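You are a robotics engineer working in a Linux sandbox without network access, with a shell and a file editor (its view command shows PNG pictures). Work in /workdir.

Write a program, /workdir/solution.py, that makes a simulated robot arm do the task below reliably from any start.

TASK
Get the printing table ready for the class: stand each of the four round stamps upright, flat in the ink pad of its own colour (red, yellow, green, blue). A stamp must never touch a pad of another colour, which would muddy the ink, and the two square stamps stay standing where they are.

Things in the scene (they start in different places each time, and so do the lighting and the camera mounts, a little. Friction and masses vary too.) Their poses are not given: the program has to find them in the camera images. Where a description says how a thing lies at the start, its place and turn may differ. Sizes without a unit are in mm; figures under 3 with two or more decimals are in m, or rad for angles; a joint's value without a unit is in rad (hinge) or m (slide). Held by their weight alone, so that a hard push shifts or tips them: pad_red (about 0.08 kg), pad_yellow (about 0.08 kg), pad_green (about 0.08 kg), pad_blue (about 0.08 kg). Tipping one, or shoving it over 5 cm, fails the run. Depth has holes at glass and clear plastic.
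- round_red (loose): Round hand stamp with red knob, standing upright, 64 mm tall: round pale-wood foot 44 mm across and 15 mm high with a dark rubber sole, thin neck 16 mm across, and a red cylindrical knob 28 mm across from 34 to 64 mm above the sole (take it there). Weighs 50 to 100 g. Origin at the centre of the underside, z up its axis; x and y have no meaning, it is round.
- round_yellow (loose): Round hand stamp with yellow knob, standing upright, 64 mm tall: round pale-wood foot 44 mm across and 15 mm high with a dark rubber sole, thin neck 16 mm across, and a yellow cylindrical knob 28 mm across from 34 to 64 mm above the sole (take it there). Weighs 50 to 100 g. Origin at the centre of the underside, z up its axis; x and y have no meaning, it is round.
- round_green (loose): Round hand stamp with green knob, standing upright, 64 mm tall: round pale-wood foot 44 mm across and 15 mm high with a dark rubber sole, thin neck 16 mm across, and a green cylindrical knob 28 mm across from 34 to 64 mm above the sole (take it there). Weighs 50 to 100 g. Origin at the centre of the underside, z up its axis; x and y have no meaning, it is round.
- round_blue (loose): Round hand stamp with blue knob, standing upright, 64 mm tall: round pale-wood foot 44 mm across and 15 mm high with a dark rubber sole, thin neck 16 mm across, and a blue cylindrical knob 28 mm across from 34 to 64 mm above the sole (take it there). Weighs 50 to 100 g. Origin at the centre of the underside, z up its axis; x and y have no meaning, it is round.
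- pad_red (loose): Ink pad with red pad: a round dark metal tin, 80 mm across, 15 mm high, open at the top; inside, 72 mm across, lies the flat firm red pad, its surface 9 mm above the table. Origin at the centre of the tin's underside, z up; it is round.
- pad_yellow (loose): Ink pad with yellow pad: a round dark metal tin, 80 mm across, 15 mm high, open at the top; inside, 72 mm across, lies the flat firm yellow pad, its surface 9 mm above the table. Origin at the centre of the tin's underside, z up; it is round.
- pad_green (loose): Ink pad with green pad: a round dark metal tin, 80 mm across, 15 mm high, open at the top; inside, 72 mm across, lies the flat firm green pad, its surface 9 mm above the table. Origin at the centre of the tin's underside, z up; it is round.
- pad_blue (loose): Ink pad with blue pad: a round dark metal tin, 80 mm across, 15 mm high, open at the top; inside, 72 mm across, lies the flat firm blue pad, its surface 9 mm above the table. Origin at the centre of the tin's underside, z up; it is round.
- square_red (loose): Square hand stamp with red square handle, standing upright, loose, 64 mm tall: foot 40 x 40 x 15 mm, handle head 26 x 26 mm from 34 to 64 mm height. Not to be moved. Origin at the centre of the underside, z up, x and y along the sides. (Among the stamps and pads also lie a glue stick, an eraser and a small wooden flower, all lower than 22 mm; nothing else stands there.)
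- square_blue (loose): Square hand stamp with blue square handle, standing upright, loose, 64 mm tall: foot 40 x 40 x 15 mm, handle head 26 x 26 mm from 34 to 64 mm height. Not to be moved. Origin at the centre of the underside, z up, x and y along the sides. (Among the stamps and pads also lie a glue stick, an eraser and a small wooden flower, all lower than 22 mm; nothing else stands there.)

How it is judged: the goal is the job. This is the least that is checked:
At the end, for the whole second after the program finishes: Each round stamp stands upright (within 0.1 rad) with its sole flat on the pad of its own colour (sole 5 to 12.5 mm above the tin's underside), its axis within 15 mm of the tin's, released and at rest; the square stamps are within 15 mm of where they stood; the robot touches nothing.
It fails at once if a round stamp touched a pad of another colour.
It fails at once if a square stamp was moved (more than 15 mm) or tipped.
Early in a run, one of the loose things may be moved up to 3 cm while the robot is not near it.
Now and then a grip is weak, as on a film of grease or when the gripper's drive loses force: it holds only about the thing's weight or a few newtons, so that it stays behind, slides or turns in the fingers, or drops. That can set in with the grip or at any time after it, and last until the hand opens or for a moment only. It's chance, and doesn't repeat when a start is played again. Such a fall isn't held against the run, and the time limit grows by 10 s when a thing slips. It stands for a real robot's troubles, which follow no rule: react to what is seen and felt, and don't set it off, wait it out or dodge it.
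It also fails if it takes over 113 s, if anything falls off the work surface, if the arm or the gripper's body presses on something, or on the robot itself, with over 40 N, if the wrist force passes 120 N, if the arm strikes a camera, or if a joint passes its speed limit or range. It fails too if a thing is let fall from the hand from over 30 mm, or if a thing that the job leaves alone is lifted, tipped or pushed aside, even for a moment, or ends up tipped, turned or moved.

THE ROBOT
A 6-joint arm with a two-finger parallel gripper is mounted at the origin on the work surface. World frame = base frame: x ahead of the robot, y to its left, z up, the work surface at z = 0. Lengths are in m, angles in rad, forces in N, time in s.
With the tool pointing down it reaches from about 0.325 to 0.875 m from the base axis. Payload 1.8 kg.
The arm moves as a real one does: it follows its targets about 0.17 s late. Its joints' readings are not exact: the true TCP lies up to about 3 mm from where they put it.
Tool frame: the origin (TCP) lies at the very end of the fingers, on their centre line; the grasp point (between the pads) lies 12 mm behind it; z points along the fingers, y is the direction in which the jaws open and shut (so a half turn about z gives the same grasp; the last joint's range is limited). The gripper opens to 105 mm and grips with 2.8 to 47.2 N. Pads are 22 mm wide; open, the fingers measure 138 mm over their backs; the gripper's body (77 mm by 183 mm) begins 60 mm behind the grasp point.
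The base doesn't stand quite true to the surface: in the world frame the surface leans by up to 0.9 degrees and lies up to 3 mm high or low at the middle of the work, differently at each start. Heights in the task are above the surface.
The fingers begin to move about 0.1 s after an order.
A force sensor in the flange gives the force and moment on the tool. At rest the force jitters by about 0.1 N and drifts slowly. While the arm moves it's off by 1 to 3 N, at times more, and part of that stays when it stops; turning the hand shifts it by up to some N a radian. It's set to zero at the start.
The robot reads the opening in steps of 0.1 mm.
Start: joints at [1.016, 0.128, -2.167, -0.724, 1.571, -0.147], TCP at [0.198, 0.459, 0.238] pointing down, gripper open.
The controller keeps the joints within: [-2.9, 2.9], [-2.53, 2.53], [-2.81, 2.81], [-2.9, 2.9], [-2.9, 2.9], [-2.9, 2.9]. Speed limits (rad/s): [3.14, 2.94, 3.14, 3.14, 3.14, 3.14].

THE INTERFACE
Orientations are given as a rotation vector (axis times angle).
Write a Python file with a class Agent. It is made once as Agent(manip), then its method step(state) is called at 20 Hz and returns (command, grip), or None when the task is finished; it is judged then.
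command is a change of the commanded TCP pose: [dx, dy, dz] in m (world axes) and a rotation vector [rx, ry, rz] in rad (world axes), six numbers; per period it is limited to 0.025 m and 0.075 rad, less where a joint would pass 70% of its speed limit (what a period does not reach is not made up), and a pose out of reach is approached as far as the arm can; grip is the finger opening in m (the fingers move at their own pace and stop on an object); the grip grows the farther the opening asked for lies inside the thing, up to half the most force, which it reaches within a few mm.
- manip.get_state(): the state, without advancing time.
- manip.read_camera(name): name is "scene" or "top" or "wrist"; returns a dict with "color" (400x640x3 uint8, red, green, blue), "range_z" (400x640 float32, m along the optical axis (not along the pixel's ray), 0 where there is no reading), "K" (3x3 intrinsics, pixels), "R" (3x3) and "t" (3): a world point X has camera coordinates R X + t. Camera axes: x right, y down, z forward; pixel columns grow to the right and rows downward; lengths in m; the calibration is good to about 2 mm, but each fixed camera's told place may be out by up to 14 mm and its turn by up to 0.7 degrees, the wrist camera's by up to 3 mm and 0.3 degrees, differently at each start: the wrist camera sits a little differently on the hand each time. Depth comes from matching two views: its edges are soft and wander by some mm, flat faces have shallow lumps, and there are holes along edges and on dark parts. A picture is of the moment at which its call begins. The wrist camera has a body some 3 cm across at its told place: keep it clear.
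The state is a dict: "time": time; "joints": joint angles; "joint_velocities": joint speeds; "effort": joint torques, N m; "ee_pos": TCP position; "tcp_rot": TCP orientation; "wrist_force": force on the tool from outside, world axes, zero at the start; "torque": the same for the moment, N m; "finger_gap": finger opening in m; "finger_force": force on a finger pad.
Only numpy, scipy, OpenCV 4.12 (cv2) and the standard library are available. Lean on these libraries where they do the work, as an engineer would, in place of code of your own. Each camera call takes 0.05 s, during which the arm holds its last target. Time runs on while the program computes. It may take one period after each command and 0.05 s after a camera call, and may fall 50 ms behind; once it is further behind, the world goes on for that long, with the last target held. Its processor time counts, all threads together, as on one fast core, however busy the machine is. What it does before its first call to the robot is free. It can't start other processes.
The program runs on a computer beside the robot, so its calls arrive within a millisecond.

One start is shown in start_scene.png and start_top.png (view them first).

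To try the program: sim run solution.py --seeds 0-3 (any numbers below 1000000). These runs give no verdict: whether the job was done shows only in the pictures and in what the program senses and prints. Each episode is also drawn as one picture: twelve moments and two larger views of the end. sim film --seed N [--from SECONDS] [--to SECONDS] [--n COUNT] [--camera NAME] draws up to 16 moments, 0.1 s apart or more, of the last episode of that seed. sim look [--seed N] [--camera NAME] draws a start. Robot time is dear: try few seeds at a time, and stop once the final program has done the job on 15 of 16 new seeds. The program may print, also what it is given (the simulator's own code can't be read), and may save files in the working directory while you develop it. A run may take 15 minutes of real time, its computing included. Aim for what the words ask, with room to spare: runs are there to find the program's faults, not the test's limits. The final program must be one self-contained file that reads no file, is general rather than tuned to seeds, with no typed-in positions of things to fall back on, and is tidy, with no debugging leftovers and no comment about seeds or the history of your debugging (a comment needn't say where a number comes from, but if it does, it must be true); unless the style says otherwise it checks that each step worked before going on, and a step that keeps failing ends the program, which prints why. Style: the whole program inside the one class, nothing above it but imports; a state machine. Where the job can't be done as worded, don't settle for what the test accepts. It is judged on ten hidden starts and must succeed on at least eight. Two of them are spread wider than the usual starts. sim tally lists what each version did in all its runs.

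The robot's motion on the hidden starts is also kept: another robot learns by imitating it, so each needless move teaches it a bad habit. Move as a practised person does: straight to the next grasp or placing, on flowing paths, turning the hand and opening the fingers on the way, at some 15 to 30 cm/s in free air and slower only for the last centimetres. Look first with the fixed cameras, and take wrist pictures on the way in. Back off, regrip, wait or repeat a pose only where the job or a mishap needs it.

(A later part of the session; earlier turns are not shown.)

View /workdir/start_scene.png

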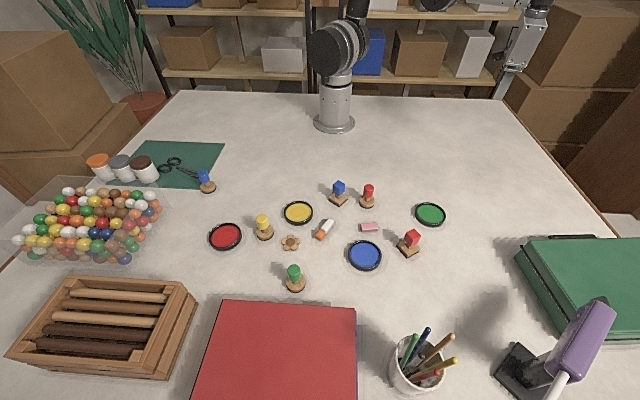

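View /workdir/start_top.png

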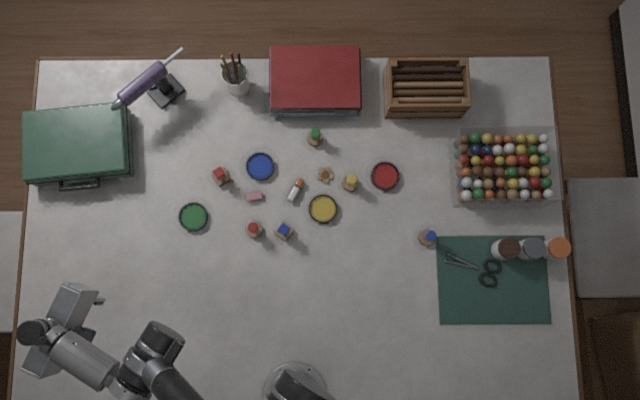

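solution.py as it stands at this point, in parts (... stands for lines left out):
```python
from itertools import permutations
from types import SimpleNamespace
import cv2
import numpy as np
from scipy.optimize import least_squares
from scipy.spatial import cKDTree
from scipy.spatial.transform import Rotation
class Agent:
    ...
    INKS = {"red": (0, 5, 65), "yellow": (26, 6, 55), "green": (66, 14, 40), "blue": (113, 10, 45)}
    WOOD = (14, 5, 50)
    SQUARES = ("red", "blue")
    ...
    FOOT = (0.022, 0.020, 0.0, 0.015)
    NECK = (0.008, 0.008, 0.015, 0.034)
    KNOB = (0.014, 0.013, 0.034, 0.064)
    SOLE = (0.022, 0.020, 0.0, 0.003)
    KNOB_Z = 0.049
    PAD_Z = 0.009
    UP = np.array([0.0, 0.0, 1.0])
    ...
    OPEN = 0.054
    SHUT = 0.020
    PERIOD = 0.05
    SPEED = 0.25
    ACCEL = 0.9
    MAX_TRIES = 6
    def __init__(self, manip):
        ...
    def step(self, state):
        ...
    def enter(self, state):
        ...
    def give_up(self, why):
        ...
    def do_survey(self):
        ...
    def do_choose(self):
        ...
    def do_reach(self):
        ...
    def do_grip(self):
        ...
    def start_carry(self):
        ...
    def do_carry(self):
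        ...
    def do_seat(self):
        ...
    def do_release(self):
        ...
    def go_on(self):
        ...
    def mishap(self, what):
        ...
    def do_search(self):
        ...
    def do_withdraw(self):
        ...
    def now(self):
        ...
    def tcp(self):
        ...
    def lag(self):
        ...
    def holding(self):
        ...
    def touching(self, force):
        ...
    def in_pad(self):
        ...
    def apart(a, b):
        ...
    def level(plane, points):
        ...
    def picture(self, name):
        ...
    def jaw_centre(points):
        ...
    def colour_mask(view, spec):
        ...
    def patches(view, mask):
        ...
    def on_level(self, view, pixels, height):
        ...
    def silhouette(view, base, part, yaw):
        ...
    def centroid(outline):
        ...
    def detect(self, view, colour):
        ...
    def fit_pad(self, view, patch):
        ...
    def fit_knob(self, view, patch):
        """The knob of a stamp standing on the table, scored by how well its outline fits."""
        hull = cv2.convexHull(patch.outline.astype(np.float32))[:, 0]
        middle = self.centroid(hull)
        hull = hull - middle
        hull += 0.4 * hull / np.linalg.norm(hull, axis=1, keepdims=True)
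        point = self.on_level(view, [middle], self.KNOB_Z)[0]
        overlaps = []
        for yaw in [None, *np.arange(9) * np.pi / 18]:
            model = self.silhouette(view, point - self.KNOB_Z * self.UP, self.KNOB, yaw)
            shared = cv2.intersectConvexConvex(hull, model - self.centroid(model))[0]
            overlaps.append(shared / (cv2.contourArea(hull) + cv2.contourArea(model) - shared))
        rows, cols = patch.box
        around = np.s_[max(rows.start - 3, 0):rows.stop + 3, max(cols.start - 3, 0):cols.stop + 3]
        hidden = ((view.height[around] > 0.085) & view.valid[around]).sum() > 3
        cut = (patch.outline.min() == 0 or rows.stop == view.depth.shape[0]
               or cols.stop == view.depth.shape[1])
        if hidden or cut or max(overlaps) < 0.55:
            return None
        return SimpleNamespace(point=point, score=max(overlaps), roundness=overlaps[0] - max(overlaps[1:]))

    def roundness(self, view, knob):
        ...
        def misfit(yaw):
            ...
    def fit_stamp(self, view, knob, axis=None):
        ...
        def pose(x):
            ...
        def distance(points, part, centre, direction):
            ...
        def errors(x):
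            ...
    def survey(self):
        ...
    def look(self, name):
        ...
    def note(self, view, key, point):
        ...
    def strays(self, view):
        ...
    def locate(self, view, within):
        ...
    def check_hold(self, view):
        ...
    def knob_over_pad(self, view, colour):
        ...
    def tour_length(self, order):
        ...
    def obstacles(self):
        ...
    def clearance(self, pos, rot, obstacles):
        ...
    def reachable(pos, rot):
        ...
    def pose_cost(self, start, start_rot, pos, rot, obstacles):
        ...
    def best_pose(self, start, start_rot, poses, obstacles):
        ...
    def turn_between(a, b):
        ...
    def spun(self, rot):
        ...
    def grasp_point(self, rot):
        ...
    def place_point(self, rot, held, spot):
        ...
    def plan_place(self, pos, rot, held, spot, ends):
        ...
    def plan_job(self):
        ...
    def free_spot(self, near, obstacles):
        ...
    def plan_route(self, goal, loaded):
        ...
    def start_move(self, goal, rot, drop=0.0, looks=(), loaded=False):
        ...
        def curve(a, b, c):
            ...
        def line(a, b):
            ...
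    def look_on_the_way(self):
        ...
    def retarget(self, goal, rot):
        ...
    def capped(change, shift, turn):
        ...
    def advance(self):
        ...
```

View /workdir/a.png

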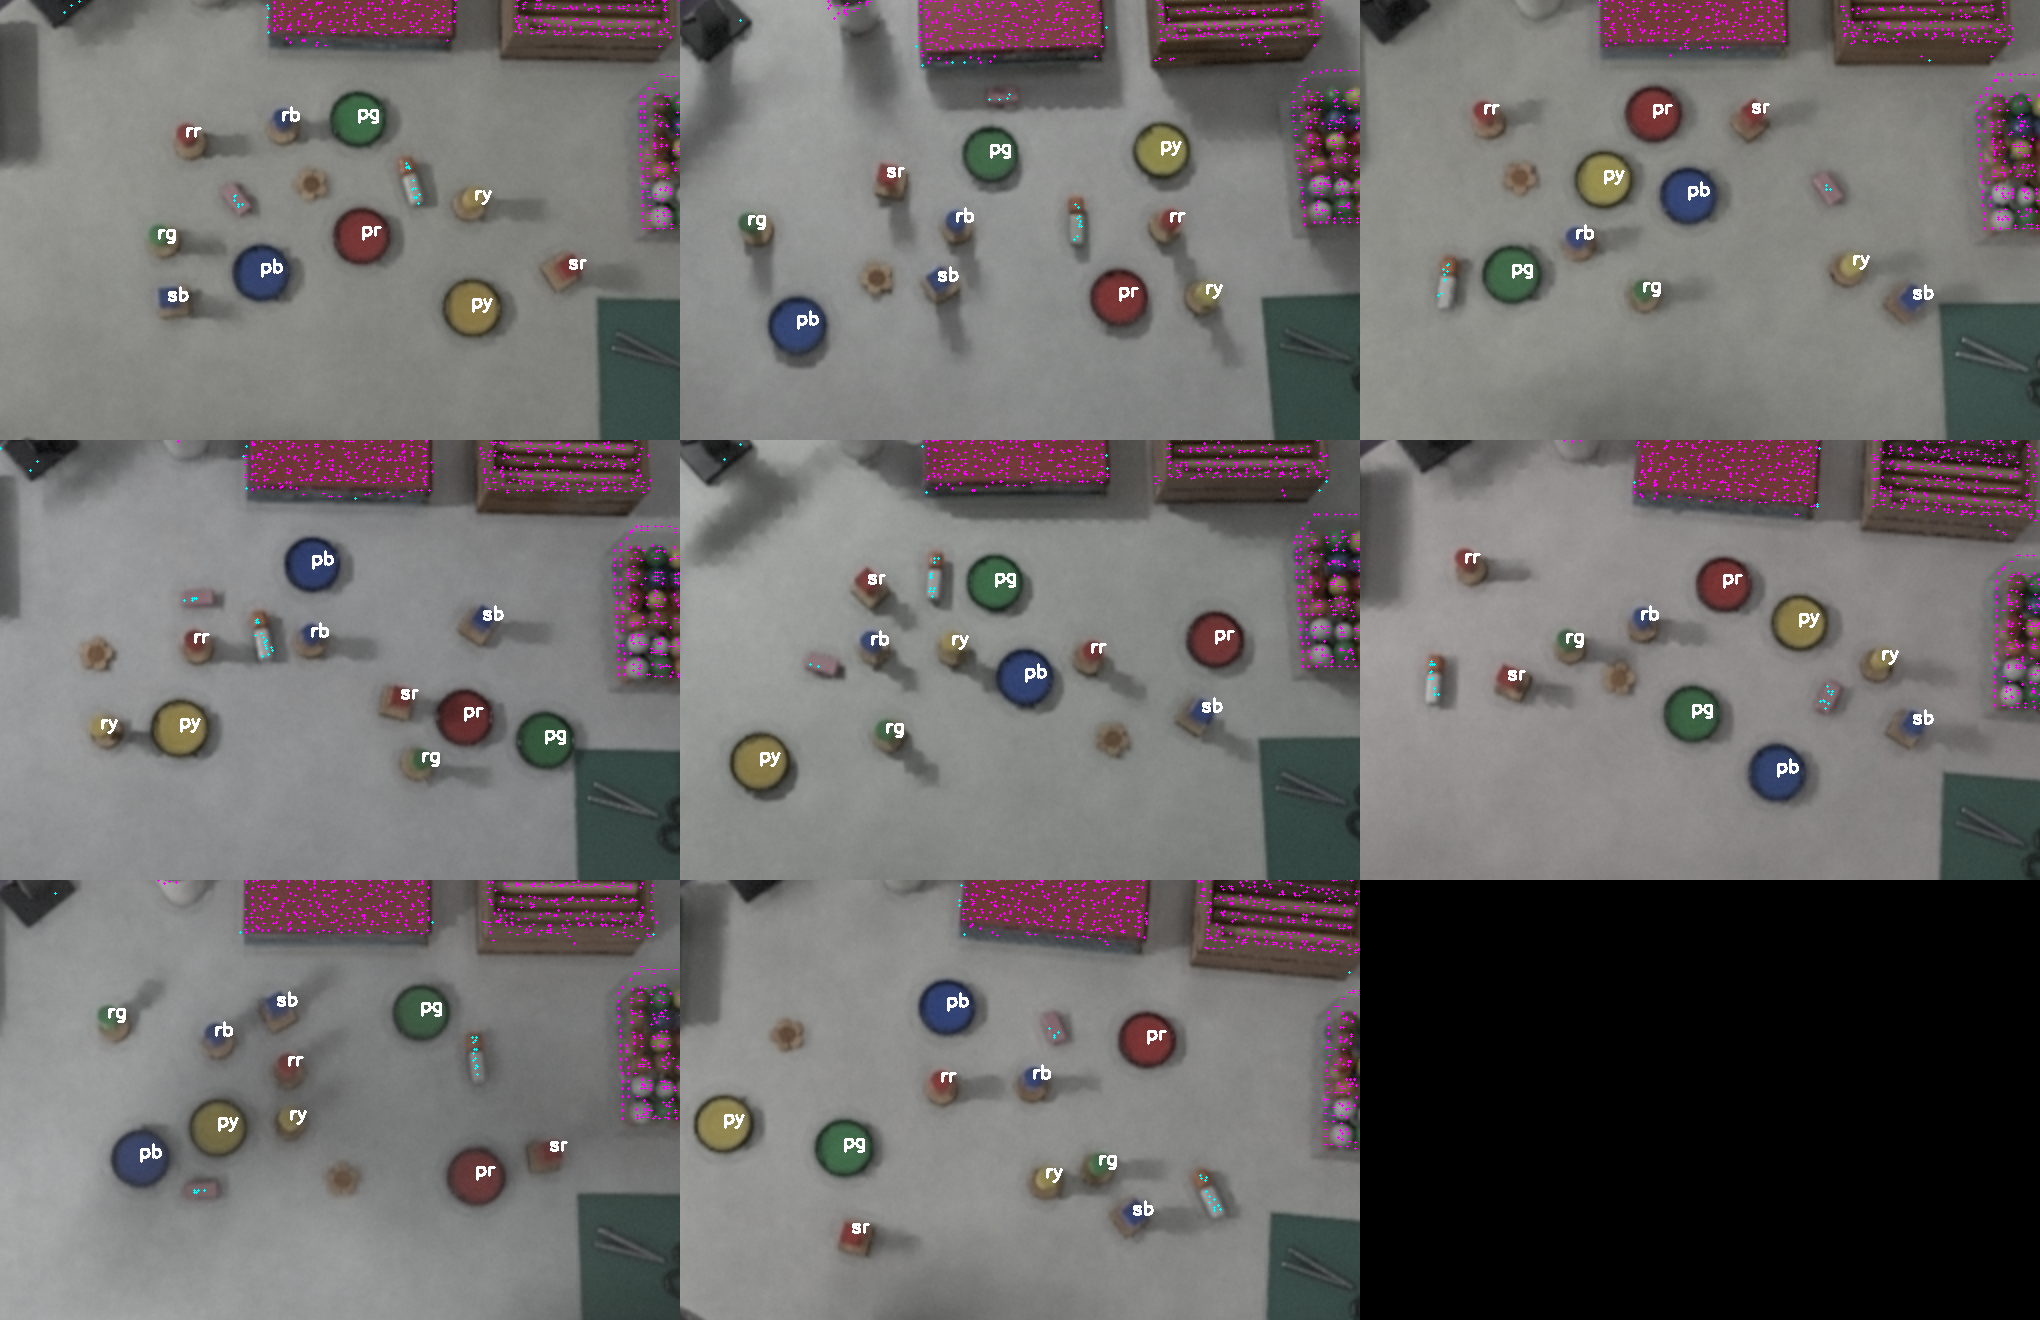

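```bash
cd /workdir; python3 - <<'E'
s=open('solution.py').read()
s=s.replace('''        hull = hull - middle
        hull += 0.4 * hull / np.linalg.norm(hull, axis=1, keepdims=True)
''','')
s=s.replace('''            shared = cv2.intersectConvexConvex(hull, model - self.centroid(model))[0]
            overlaps.append(shared / (cv2.contourArea(hull) + cv2.contourArea(model) - shared))
''','''            area = cv2.contourArea(model)
            scale = (cv2.contourArea(hull) / area) ** 0.5       # colours bleed, so compare at equal size
            shared = cv2.intersectConvexConvex((hull - middle) / scale, model - self.centroid(model))[0]
            overlaps.append(shared / (2 * area - shared) - max(abs(scale - 1.05) - 0.15, 0))
''')
open('solution.py','w').write(s)
E
python3 t.py | grep -v -e pad -e '^t ' | cut -c1-75
cat > tail.py <<'E'


import pickle, time, traceback
Base = Agent
class Agent(Base):
    def __init__(s, m):
        s.L=[]; s.P=[]; s.fault=FAULT; s.fn=0; s.id=None
        class W:
            get_state=staticmethod(m.get_state)
            @staticmethod
            def read_camera(n):
                st=m.get_state(); c=m.read_camera(n); s.P.append((n,s.state,s.colour,st,c))
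                if s.id is None: s.id='%05d'%(abs(c['t'][0])*1e7%1e5)
                return c
        super().__init__(W); np.set_printoptions(precision=4,suppress=True); s.T=[]
    def say(s,*a): s.T.append('%.2f '%s.now()+' '.join(map(str,a)))
    def enter(s,n):
        s.say('->',n,s.colour,s.sensed['ee_pos'],'gap %.4f'%s.sensed['finger_gap'],'fz %.1f'%(s.sensed['wrist_force'][2]-s.rest_force), (s.job.spot,s.job.ends,s.job.grasp.apply(s.UP)) if n=='reach' else '', 'dz %.4f'%(s.sensed['ee_pos'][2]-s.gz) if n=='release' else '')
        super().enter(n)
    def locate(s,v,within):
        old=s.at['round',s.colour]; r=super().locate(v,within); k=s.at['round',s.colour]
        s.say('  locate',r,k,'d',k-old,s.axis[s.colour],('off',k-s.at['pad',s.colour]) if s.state=='release' else '')
        if s.state=='release': print('   t %.1f off'%s.now(),k-s.at['pad',s.colour])
        return r
    def mishap(s,w): print('t %.1f'%s.now(),s.state,s.sensed['ee_pos']); super().mishap(w)
    def fit_stamp(s,v,k,a=None):
        r=super().fit_stamp(v,k,a)
        if s.state=='carry': s.say('  hold',None if r is None else v.rot.inv().apply([r[0]-v.pos,r[1]]).ravel(),s.held[0],'pad',s.at['pad',s.colour])
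        return r
    def step(s,st):
        try: r=super().step(st)
        except Exception: print(traceback.format_exc()); r=None
        if s.move: s.gz=s.move.goal[2]
        if r is not None and s.fault and s.state=='carry' and s.fn<s.fault[0] and s.tries[s.colour]==1 and s.move.s>s.fault[1]*s.move.knots[-1]:
            if min(s.apart(p,s.pos) for k,p in s.at.items() if k!=('round',s.colour))>s.fault[2] or st['finger_gap']>.03:
                r=r[0],0.06
                if st['finger_gap']>.033: s.fn+=1; s.mishap('INJECTED')
        s.L.append((st,s.pos,s.state))
        if r is None or (st['time']>110 and s.P):
            print('id',s.id); open('/workdir/data/r%s.txt'%s.id,'w').write('\n'.join(s.T)+'\n')
            pickle.dump((s.L,s.P[:90]),open('/workdir/data/r%s.pkl'%s.id,'wb')); return None
        return r
E
cat > mk.sh <<'E'
(cat solution.py; echo "FAULT=${1:-None}"; cat tail.py) > dev.py
E
sh mk.sh; sim run dev.py --seeds 0-1; cat data/r*.txt
```

```text
True 0.394 [ 0.0011  0.0066 -0.    ] 2309 [('t', -0.35, -0.06), ('t', 0.17,
True 0.402 [ 0.009  -0.0111 -0.    ] 2269 [('t', 0.14, -0.13), ('t', -0.24,
True 0.472 [-0.0071 -0.0009  0.    ] 2288 [('t', -0.14, -0.13), ('t', 0.22,
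True 0.415 [-0.0065  0.0031 -0.    ] 2300 [('t', -0.14, -0.14), ('t', 0.14,
True 0.462 [ 0.0049 -0.0009  0.    ] 2315 [('t', 0.14, -0.11), ('t', -0.16,
True 0.363 [ 0.0035 -0.0002  0.    ] 2327 [('t', 0.21, -0.19), ('t', 0.29, 
True 0.48 [0.0041 0.0035 0.    ] 2327 [('t', -0.35, -0.16), ('t', 0.0, 0.26
True 0.408 [-0.0028  0.0038  0.    ] 2303 [('t', 0.16, -0.17), ('t', 0.07, 
0.4359684530000001 green
1.0
   knob green [0.5437 0.3013 0.0452] 0.738 0.034 (array([0.542 , 0.3033, 0.
   knob red [0.5999 0.113  0.045 ] 0.966 -0.132 None 0.004
   knob red [0.5998 0.1131 0.0451] 0.956 -0.112 None 0.004
   knob blue [0.4512 0.0475 0.048 ] 0.961 -0.13 None 0.002
   knob red [0.5997 0.113  0.0451] 0.958 -0.113 None 0.003
   knob blue [0.4513 0.0474 0.048 ] 0.965 -0.135 None 0.003
   knob red [0.5997 0.113  0.0451] 0.956 -0.116 None 0.003
   knob blue [0.4508 0.0477 0.048 ] 0.958 -0.101 None 0.003
   knob blue [0.5299 0.0222 0.0465] 0.917 0.121 (array([0.5295, 0.023 , 0.0
   knob blue [0.4491 0.0512 0.0482] 0.962 -0.142 None 0.003
   knob blue [0.5284 0.0261 0.0467] 0.936 0.139 (array([0.5301, 0.029 , 0.0
   knob red [ 0.5108 -0.2841  0.0466] 0.967 0.096 (array([ 0.5103, -0.2824,
   knob blue [0.5293 0.0281 0.047 ] 0.963 0.106 (array([0.5287, 0.0262, 0.0
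   knob red [ 0.5103 -0.2829  0.0467] 0.969 0.129 (array([ 0.5104, -0.2824,
   knob red [ 0.5096 -0.2819  0.0469] 0.964 0.143 (array([ 0.5099, -0.2818,
   knob red [ 0.5096 -0.2816  0.0469] 0.961 0.14 (array([ 0.5099, -0.28  , 
seed 0: stopped at 36.85 s: the program stopped with an error, or used up its computing time (36.85 s, 0.15 s of it while the program computed)
  peaks (forces smoothed over 0.04 s; joint_speed as a share of its limit): {'wrist_N': 15.12, 'joint_speed': 0.35}
  printed:
    Traceback (most recent call last):
      File "/workdir/dev.py", line 1002, in step
        pickle.dump((s.L,s.P[:90]),open('/workdir/data/r%s.pkl'%s.id,'wb')); return None
        ~~~~~~~~~~~^^^^^^^^^^^^^^^^^^^^^^^^^^^^^^^^^^^^^^^^^^^^^^^^^^^^^^^^
    OSError: [Errno 27] File too large
       t 5.8 off [-0.0007  0.0001  0.0488]
    The green stamp stands in its pad.
       t 9.9 off [0.0023 0.002  0.0487]
    The blue stamp stands in its pad.
       t 15.2 off [0.0007 0.0007 0.0489]
    The yellow stamp stands in its pad.
       t 19.6 off [0.001  0.0002 0.049 ]
    The red stamp stands in its pad.
    t 20.4 withdraw [ 0.6825 -0.0042  0.1046]
    The blue stamp is no longer seen in its pad.
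    The blue stamp stands in its pad.
    All four round stamps stand in their pads.
    id 42742
seed 1: ran (22.4 s, 0.15 s of it while the program computed)
  peaks (forces smoothed over 0.04 s; joint_speed as a share of its limit): {'wrist_N': 17.8, 'joint_speed': 0.3}
  printed:
       t 6.2 off [-0.0001 -0.0007  0.049 ]
    The green stamp stands in its pad.
       t 10.8 off [0.0006 0.0001 0.0489]
    The red stamp stands in its pad.
       t 15.2 off [-0.     -0.0004  0.049 ]
    The yellow stamp stands in its pad.
       t 20.4 off [0.0008 0.0005 0.049 ]
    The blue stamp stands in its pad.
    All four round stamps stand in their pads.
    id 55653
seed 0 drawn, picture: /workdir/pics/film_11_0.png
seed 1 drawn, picture: /workdir/pics/film_11_1.png
2 run
0.25 -> reach green [0.198  0.4585 0.2376] gap 0.1053 fz 0.0 (None, None, array([ 0.,  0., -1.])) 
2.05   locate True [0.4283 0.0061 0.0502] d [ 0.0014 -0.0008  0.0012] [0. 0. 1.] 
2.35   locate False [0.4283 0.0061 0.0502] d [0. 0. 0.] [0. 0. 1.] 
3.05 -> grip green [0.4256 0.0073 0.0384] gap 0.0540 fz -0.6  
3.40 -> carry green [0.4292 0.0066 0.0378] gap 0.0276 fz 4.8  
4.15   hold [-0.0006  0.0001 -0.0134 -0.0023  0.0125 -0.9999] [-0.0007 -0.     -0.0124] pad [0.4572 0.1855 0.0122]
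4.45   hold [-0.0008  0.0004 -0.0134 -0.0059  0.0134 -0.9999] [-0.0007 -0.     -0.0124] pad [0.458  0.1852 0.0124]
4.90 -> seat green [0.459  0.1812 0.057 ] gap 0.0275 fz 0.1  
5.40 -> release green [0.4593 0.1864 0.0481] gap 0.0275 fz 8.1  dz -0.0009
5.80   locate True [0.4601 0.1862 0.0614] d [0.0021 0.001  0.0045] [0. 0. 1.] ('off', array([-0.0007,  0.0001,  0.0488]))
5.80 -> reach blue [0.4602 0.1868 0.0468] gap 0.0478 fz 0.7 (None, None, array([-0., -0., -1.])) 
6.10   locate False [0.5002 0.0925 0.0511] d [0. 0. 0.] [0. 0. 1.] 
6.50   locate False [0.5002 0.0925 0.0511] d [0. 0. 0.] [0. 0. 1.] 
6.95   locate True [0.4985 0.0928 0.0517] d [0. 0. 0.] [0. 0. 1.] 
7.50 -> grip blue [0.4994 0.0946 0.0394] gap 0.0540 fz -0.6  
7.85 -> carry blue [0.5008 0.0935 0.0396] gap 0.0276 fz -0.8  
8.50   hold [-0.0003 -0.0001 -0.0122  0.0058  0.0141 -0.9999] [-0.0015 -0.     -0.0121] pad [ 0.5669 -0.0541  0.0097]
8.75   hold [-0.0003  0.0001 -0.0121  0.0019  0.0169 -0.9999] [-0.0015 -0.     -0.0121] pad [ 0.568  -0.0531  0.0099]
9.20 -> seat blue [ 0.5643 -0.0501  0.0543] gap 0.0275 fz -0.2  
9.55 -> release blue [ 0.5689 -0.051   0.0471] gap 0.0275 fz 3.0  dz 0.0003
9.95   locate True [ 0.5704 -0.0519  0.0591] d [0.0023 0.0012 0.0032] [0. 0. 1.] ('off', array([0.0023, 0.002 , 0.0487]))
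9.95 -> reach yellow [ 0.57   -0.0512  0.0459] gap 0.0478 fz 1.0 (None, None, array([-0., -0., -1.])) 
10.80   locate False [ 0.4693 -0.2546  0.049 ] d [0. 0. 0.] [0. 0. 1.] 
11.15   locate True [ 0.4716 -0.256   0.0486] d [0. 0. 0.] [0. 0. 1.] 
11.90 -> grip yellow [ 0.474  -0.2568  0.0374] gap 0.0540 fz -0.8  
12.25 -> carry yellow [ 0.4726 -0.2562  0.0359] gap 0.0276 fz 2.8  
13.75   hold [ 0.0001  0.0001 -0.0128 -0.0073  0.0146 -0.9999] [-0.0002 -0.     -0.0127] pad [0.5895 0.0622 0.0109]
14.00   hold [ 0.0001  0.0019 -0.0128 -0.0029  0.0223 -0.9997] [-0.0002 -0.     -0.0127] pad [0.59   0.0624 0.0109]
14.45 -> seat yellow [0.585  0.0579 0.0541] gap 0.0275 fz -1.2  
14.85 -> release yellow [0.5906 0.0627 0.0473] gap 0.0275 fz 4.3  dz 0.0001
15.25   locate True [0.5921 0.063  0.0601] d [0.0021 0.0006 0.0037] [0. 0. 1.] ('off', array([0.0007, 0.0007, 0.0489]))
15.25 -> reach red [0.5916 0.0629 0.0459] gap 0.0478 fz 0.2 (None, None, array([-0., -0., -1.])) 
15.95   locate False [0.6741 0.2211 0.049 ] d [0. 0. 0.] [0. 0. 1.] 
16.25   locate True [0.6727 0.222  0.052 ] d [0. 0. 0.] [0. 0. 1.] 
16.95 -> grip red [0.6718 0.2223 0.0407] gap 0.0540 fz -1.1  
17.30 -> carry red [0.6736 0.2226 0.0399] gap 0.0276 fz 2.8  
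18.20   hold [-0.0017  0.0001 -0.0122 -0.0012  0.0124 -0.9999] [-0.0009 -0.     -0.0122] pad [ 0.6848 -0.0059  0.0096]
18.50   hold [-0.0018  0.0002 -0.0124  0.0088  0.0148 -0.9999] [-0.0009 -0.     -0.0122] pad [ 0.6848 -0.0059  0.0096]
18.95 -> seat red [ 0.6841 -0.0036  0.0517] gap 0.0275 fz -1.0  
19.25 -> release red [ 0.6854 -0.0041  0.047 ] gap 0.0275 fz 3.2  dz 0.0006
19.65   locate True [ 0.6856 -0.0062  0.0594] d [ 0.0009 -0.0004  0.0034] [0. 0. 1.] ('off', array([0.001 , 0.0002, 0.049 ]))
19.65 -> withdraw red [ 0.6857 -0.0044  0.0454] gap 0.0478 fz 1.2  
20.35 -> search blue [ 0.6825 -0.0042  0.1046] gap 0.0540 fz 1.1  
20.60   locate False [ 0.5704 -0.0519  0.0591] d [0. 0. 0.] [0. 0. 1.] 
28.20   locate False [ 0.5704 -0.0519  0.0591] d [0. 0. 0.] [0. 0. 1.] 
36.00   locate True [ 0.5675 -0.0451  0.0588] d [-0.0029  0.0068 -0.0003] [0. 0. 1.] 
36.40   locate True [ 0.5672 -0.0506  0.0588] d [-0.0003 -0.0054  0.0001] [0. 0. 1.] 
36.75   locate True [ 0.5663 -0.05    0.0587] d [-0.0009  0.0005 -0.0002] [0. 0. 1.] 
36.75 -> withdraw blue [ 0.5434 -0.0465  0.181 ] gap 0.0540 fz 1.1  
36.85 -> end blue [ 0.5434 -0.0465  0.181 ] gap 0.0540 fz 1.0  
0.18 -> reach green [0.198  0.4585 0.2376] gap 0.1053 fz 0.0 (None, None, array([ 0., -0., -1.])) 
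1.43   locate True [0.5403 0.3024 0.0456] d [ 0.003  -0.0139 -0.0034] [0. 0. 1.] 
1.78   locate True [0.5404 0.3055 0.0458] d [0.0001 0.0032 0.0001] [0. 0. 1.] 
2.43 -> grip green [0.5381 0.305  0.0338] gap 0.0540 fz -0.7  
2.78 -> carry green [0.5412 0.3063 0.0336] gap 0.0276 fz 2.0  
4.33   hold [-0.005  -0.0001 -0.0128  0.018   0.0228 -0.9996] [-0.001  -0.     -0.0122] pad [ 0.6353 -0.0201  0.009 ]
4.63   hold [-0.0051 -0.0003 -0.0128  0.0202  0.015  -0.9997] [-0.005  -0.0001 -0.0128] pad [ 0.6347 -0.026   0.009 ]
5.08 -> seat green [ 0.6393 -0.0207  0.0564] gap 0.0275 fz -0.5  
5.78 -> release green [ 0.6374 -0.0203  0.0416] gap 0.0275 fz 4.5  dz -0.0036
6.18   locate True [ 0.6359 -0.0259  0.0543] d [0.0012 0.     0.0028] [0. 0. 1.] ('off', array([-0.0001, -0.0007,  0.049 ]))
6.18 -> reach red [ 0.6375 -0.0214  0.0401] gap 0.0478 fz 0.3 (None, None, array([-0., -0., -1.])) 
7.33   locate False [ 0.5076 -0.2845  0.049 ] d [0. 0. 0.] [0. 0. 1.] 
7.63   locate True [ 0.5116 -0.2843  0.0471] d [0. 0. 0.] [0. 0. 1.] 
8.33 -> grip red [ 0.5113 -0.2827  0.0364] gap 0.0540 fz -0.9  
8.68 -> carry red [ 0.512  -0.2836  0.0343] gap 0.0276 fz 2.3  
9.18   hold [ 0.0003 -0.0002 -0.013   0.0135  0.0129 -0.9998] [-0.0007 -0.     -0.0128] pad [ 0.4244 -0.1941  0.0089]
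9.48   hold [ 0.0002  0.0003 -0.013   0.015   0.0232 -0.9996] [-0.0007 -0.     -0.0128] pad [ 0.4241 -0.1942  0.0086]
9.93 -> seat red [ 0.4231 -0.1987  0.0538] gap 0.0275 fz -1.0  
10.38 -> release red [ 0.4252 -0.194   0.0446] gap 0.0276 fz 8.0  dz -0.0002
10.78   locate True [ 0.4263 -0.1941  0.0576] d [0.0022 0.0001 0.0039] [0. 0. 1.] ('off', array([0.0006, 0.0001, 0.0489]))
10.78 -> reach yellow [ 0.4257 -0.194   0.0432] gap 0.0478 fz 0.7 (None, None, array([ 0.,  0., -1.])) 
11.13   locate False [ 0.4194 -0.3055  0.049 ] d [0. 0. 0.] [0. 0. 1.] 
11.53   locate True [ 0.4191 -0.3069  0.0485] d [-0.0002 -0.0014 -0.0005] [0. 0. 1.] 
12.38 -> grip yellow [ 0.4199 -0.3029  0.0347] gap 0.0540 fz -0.9  
12.73 -> carry yellow [ 0.4195 -0.3062  0.0347] gap 0.0276 fz 2.5  
13.63   hold [-0.0009 -0.0001 -0.0139  0.0196  0.0054 -0.9998] [-0.0008 -0.     -0.0138] pad [ 0.6309 -0.2675  0.0052]
13.88   hold [-0.001  -0.0001 -0.014   0.0111  0.009  -0.9999] [-0.0008 -0.     -0.0138] pad [ 0.6306 -0.2677  0.0053]
14.33 -> seat yellow [ 0.627  -0.2716  0.0494] gap 0.0275 fz -0.1  
14.78 -> release yellow [ 0.6318 -0.2672  0.0406] gap 0.0276 fz 5.1  dz 0.0001
15.18   locate True [ 0.6327 -0.2686  0.0544] d [ 0.0021 -0.0009  0.0042] [0. 0. 1.] ('off', array([-0.    , -0.0004,  0.049 ]))
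15.18 -> reach blue [ 0.6325 -0.2674  0.039 ] gap 0.0478 fz 1.1 (None, None, array([ 0., -0., -1.])) 
16.38   locate True [0.5305 0.0251 0.0471] d [ 0.0001  0.0006 -0.0019] [0. 0. 1.] 
16.68   locate True [0.5289 0.0251 0.047 ] d [0. 0. 0.] [0. 0. 1.] 
17.48 -> grip blue [0.5313 0.0259 0.0358] gap 0.0540 fz 0.1  
17.83 -> carry blue [0.5301 0.0256 0.0342] gap 0.0276 fz 4.0  
18.93   hold [-0.0016  0.0004 -0.0128  0.0223  0.0059 -0.9997] [-0.0009 -0.     -0.0128] pad [0.4033 0.2464 0.0088]
19.18   hold [-0.0013  0.0005 -0.0129  0.0208  0.0045 -0.9998] [-0.0009 -0.     -0.0128] pad [0.4034 0.2462 0.0086]
19.63 -> seat blue [0.4035 0.2472 0.054 ] gap 0.0275 fz -0.4  
20.03 -> release blue [0.4043 0.2475 0.0448] gap 0.0275 fz 3.6  dz -0.0001
20.43   locate True [0.4046 0.2464 0.0574] d [0.0012 0.0002 0.0033] [0. 0. 1.] ('off', array([0.0008, 0.0005, 0.049 ]))
20.43 -> withdraw blue [0.4047 0.2477 0.0434] gap 0.0478 fz 0.6  
21.03 -> end blue [0.4002 0.2458 0.1024] gap 0.0540 fz 0.6
```

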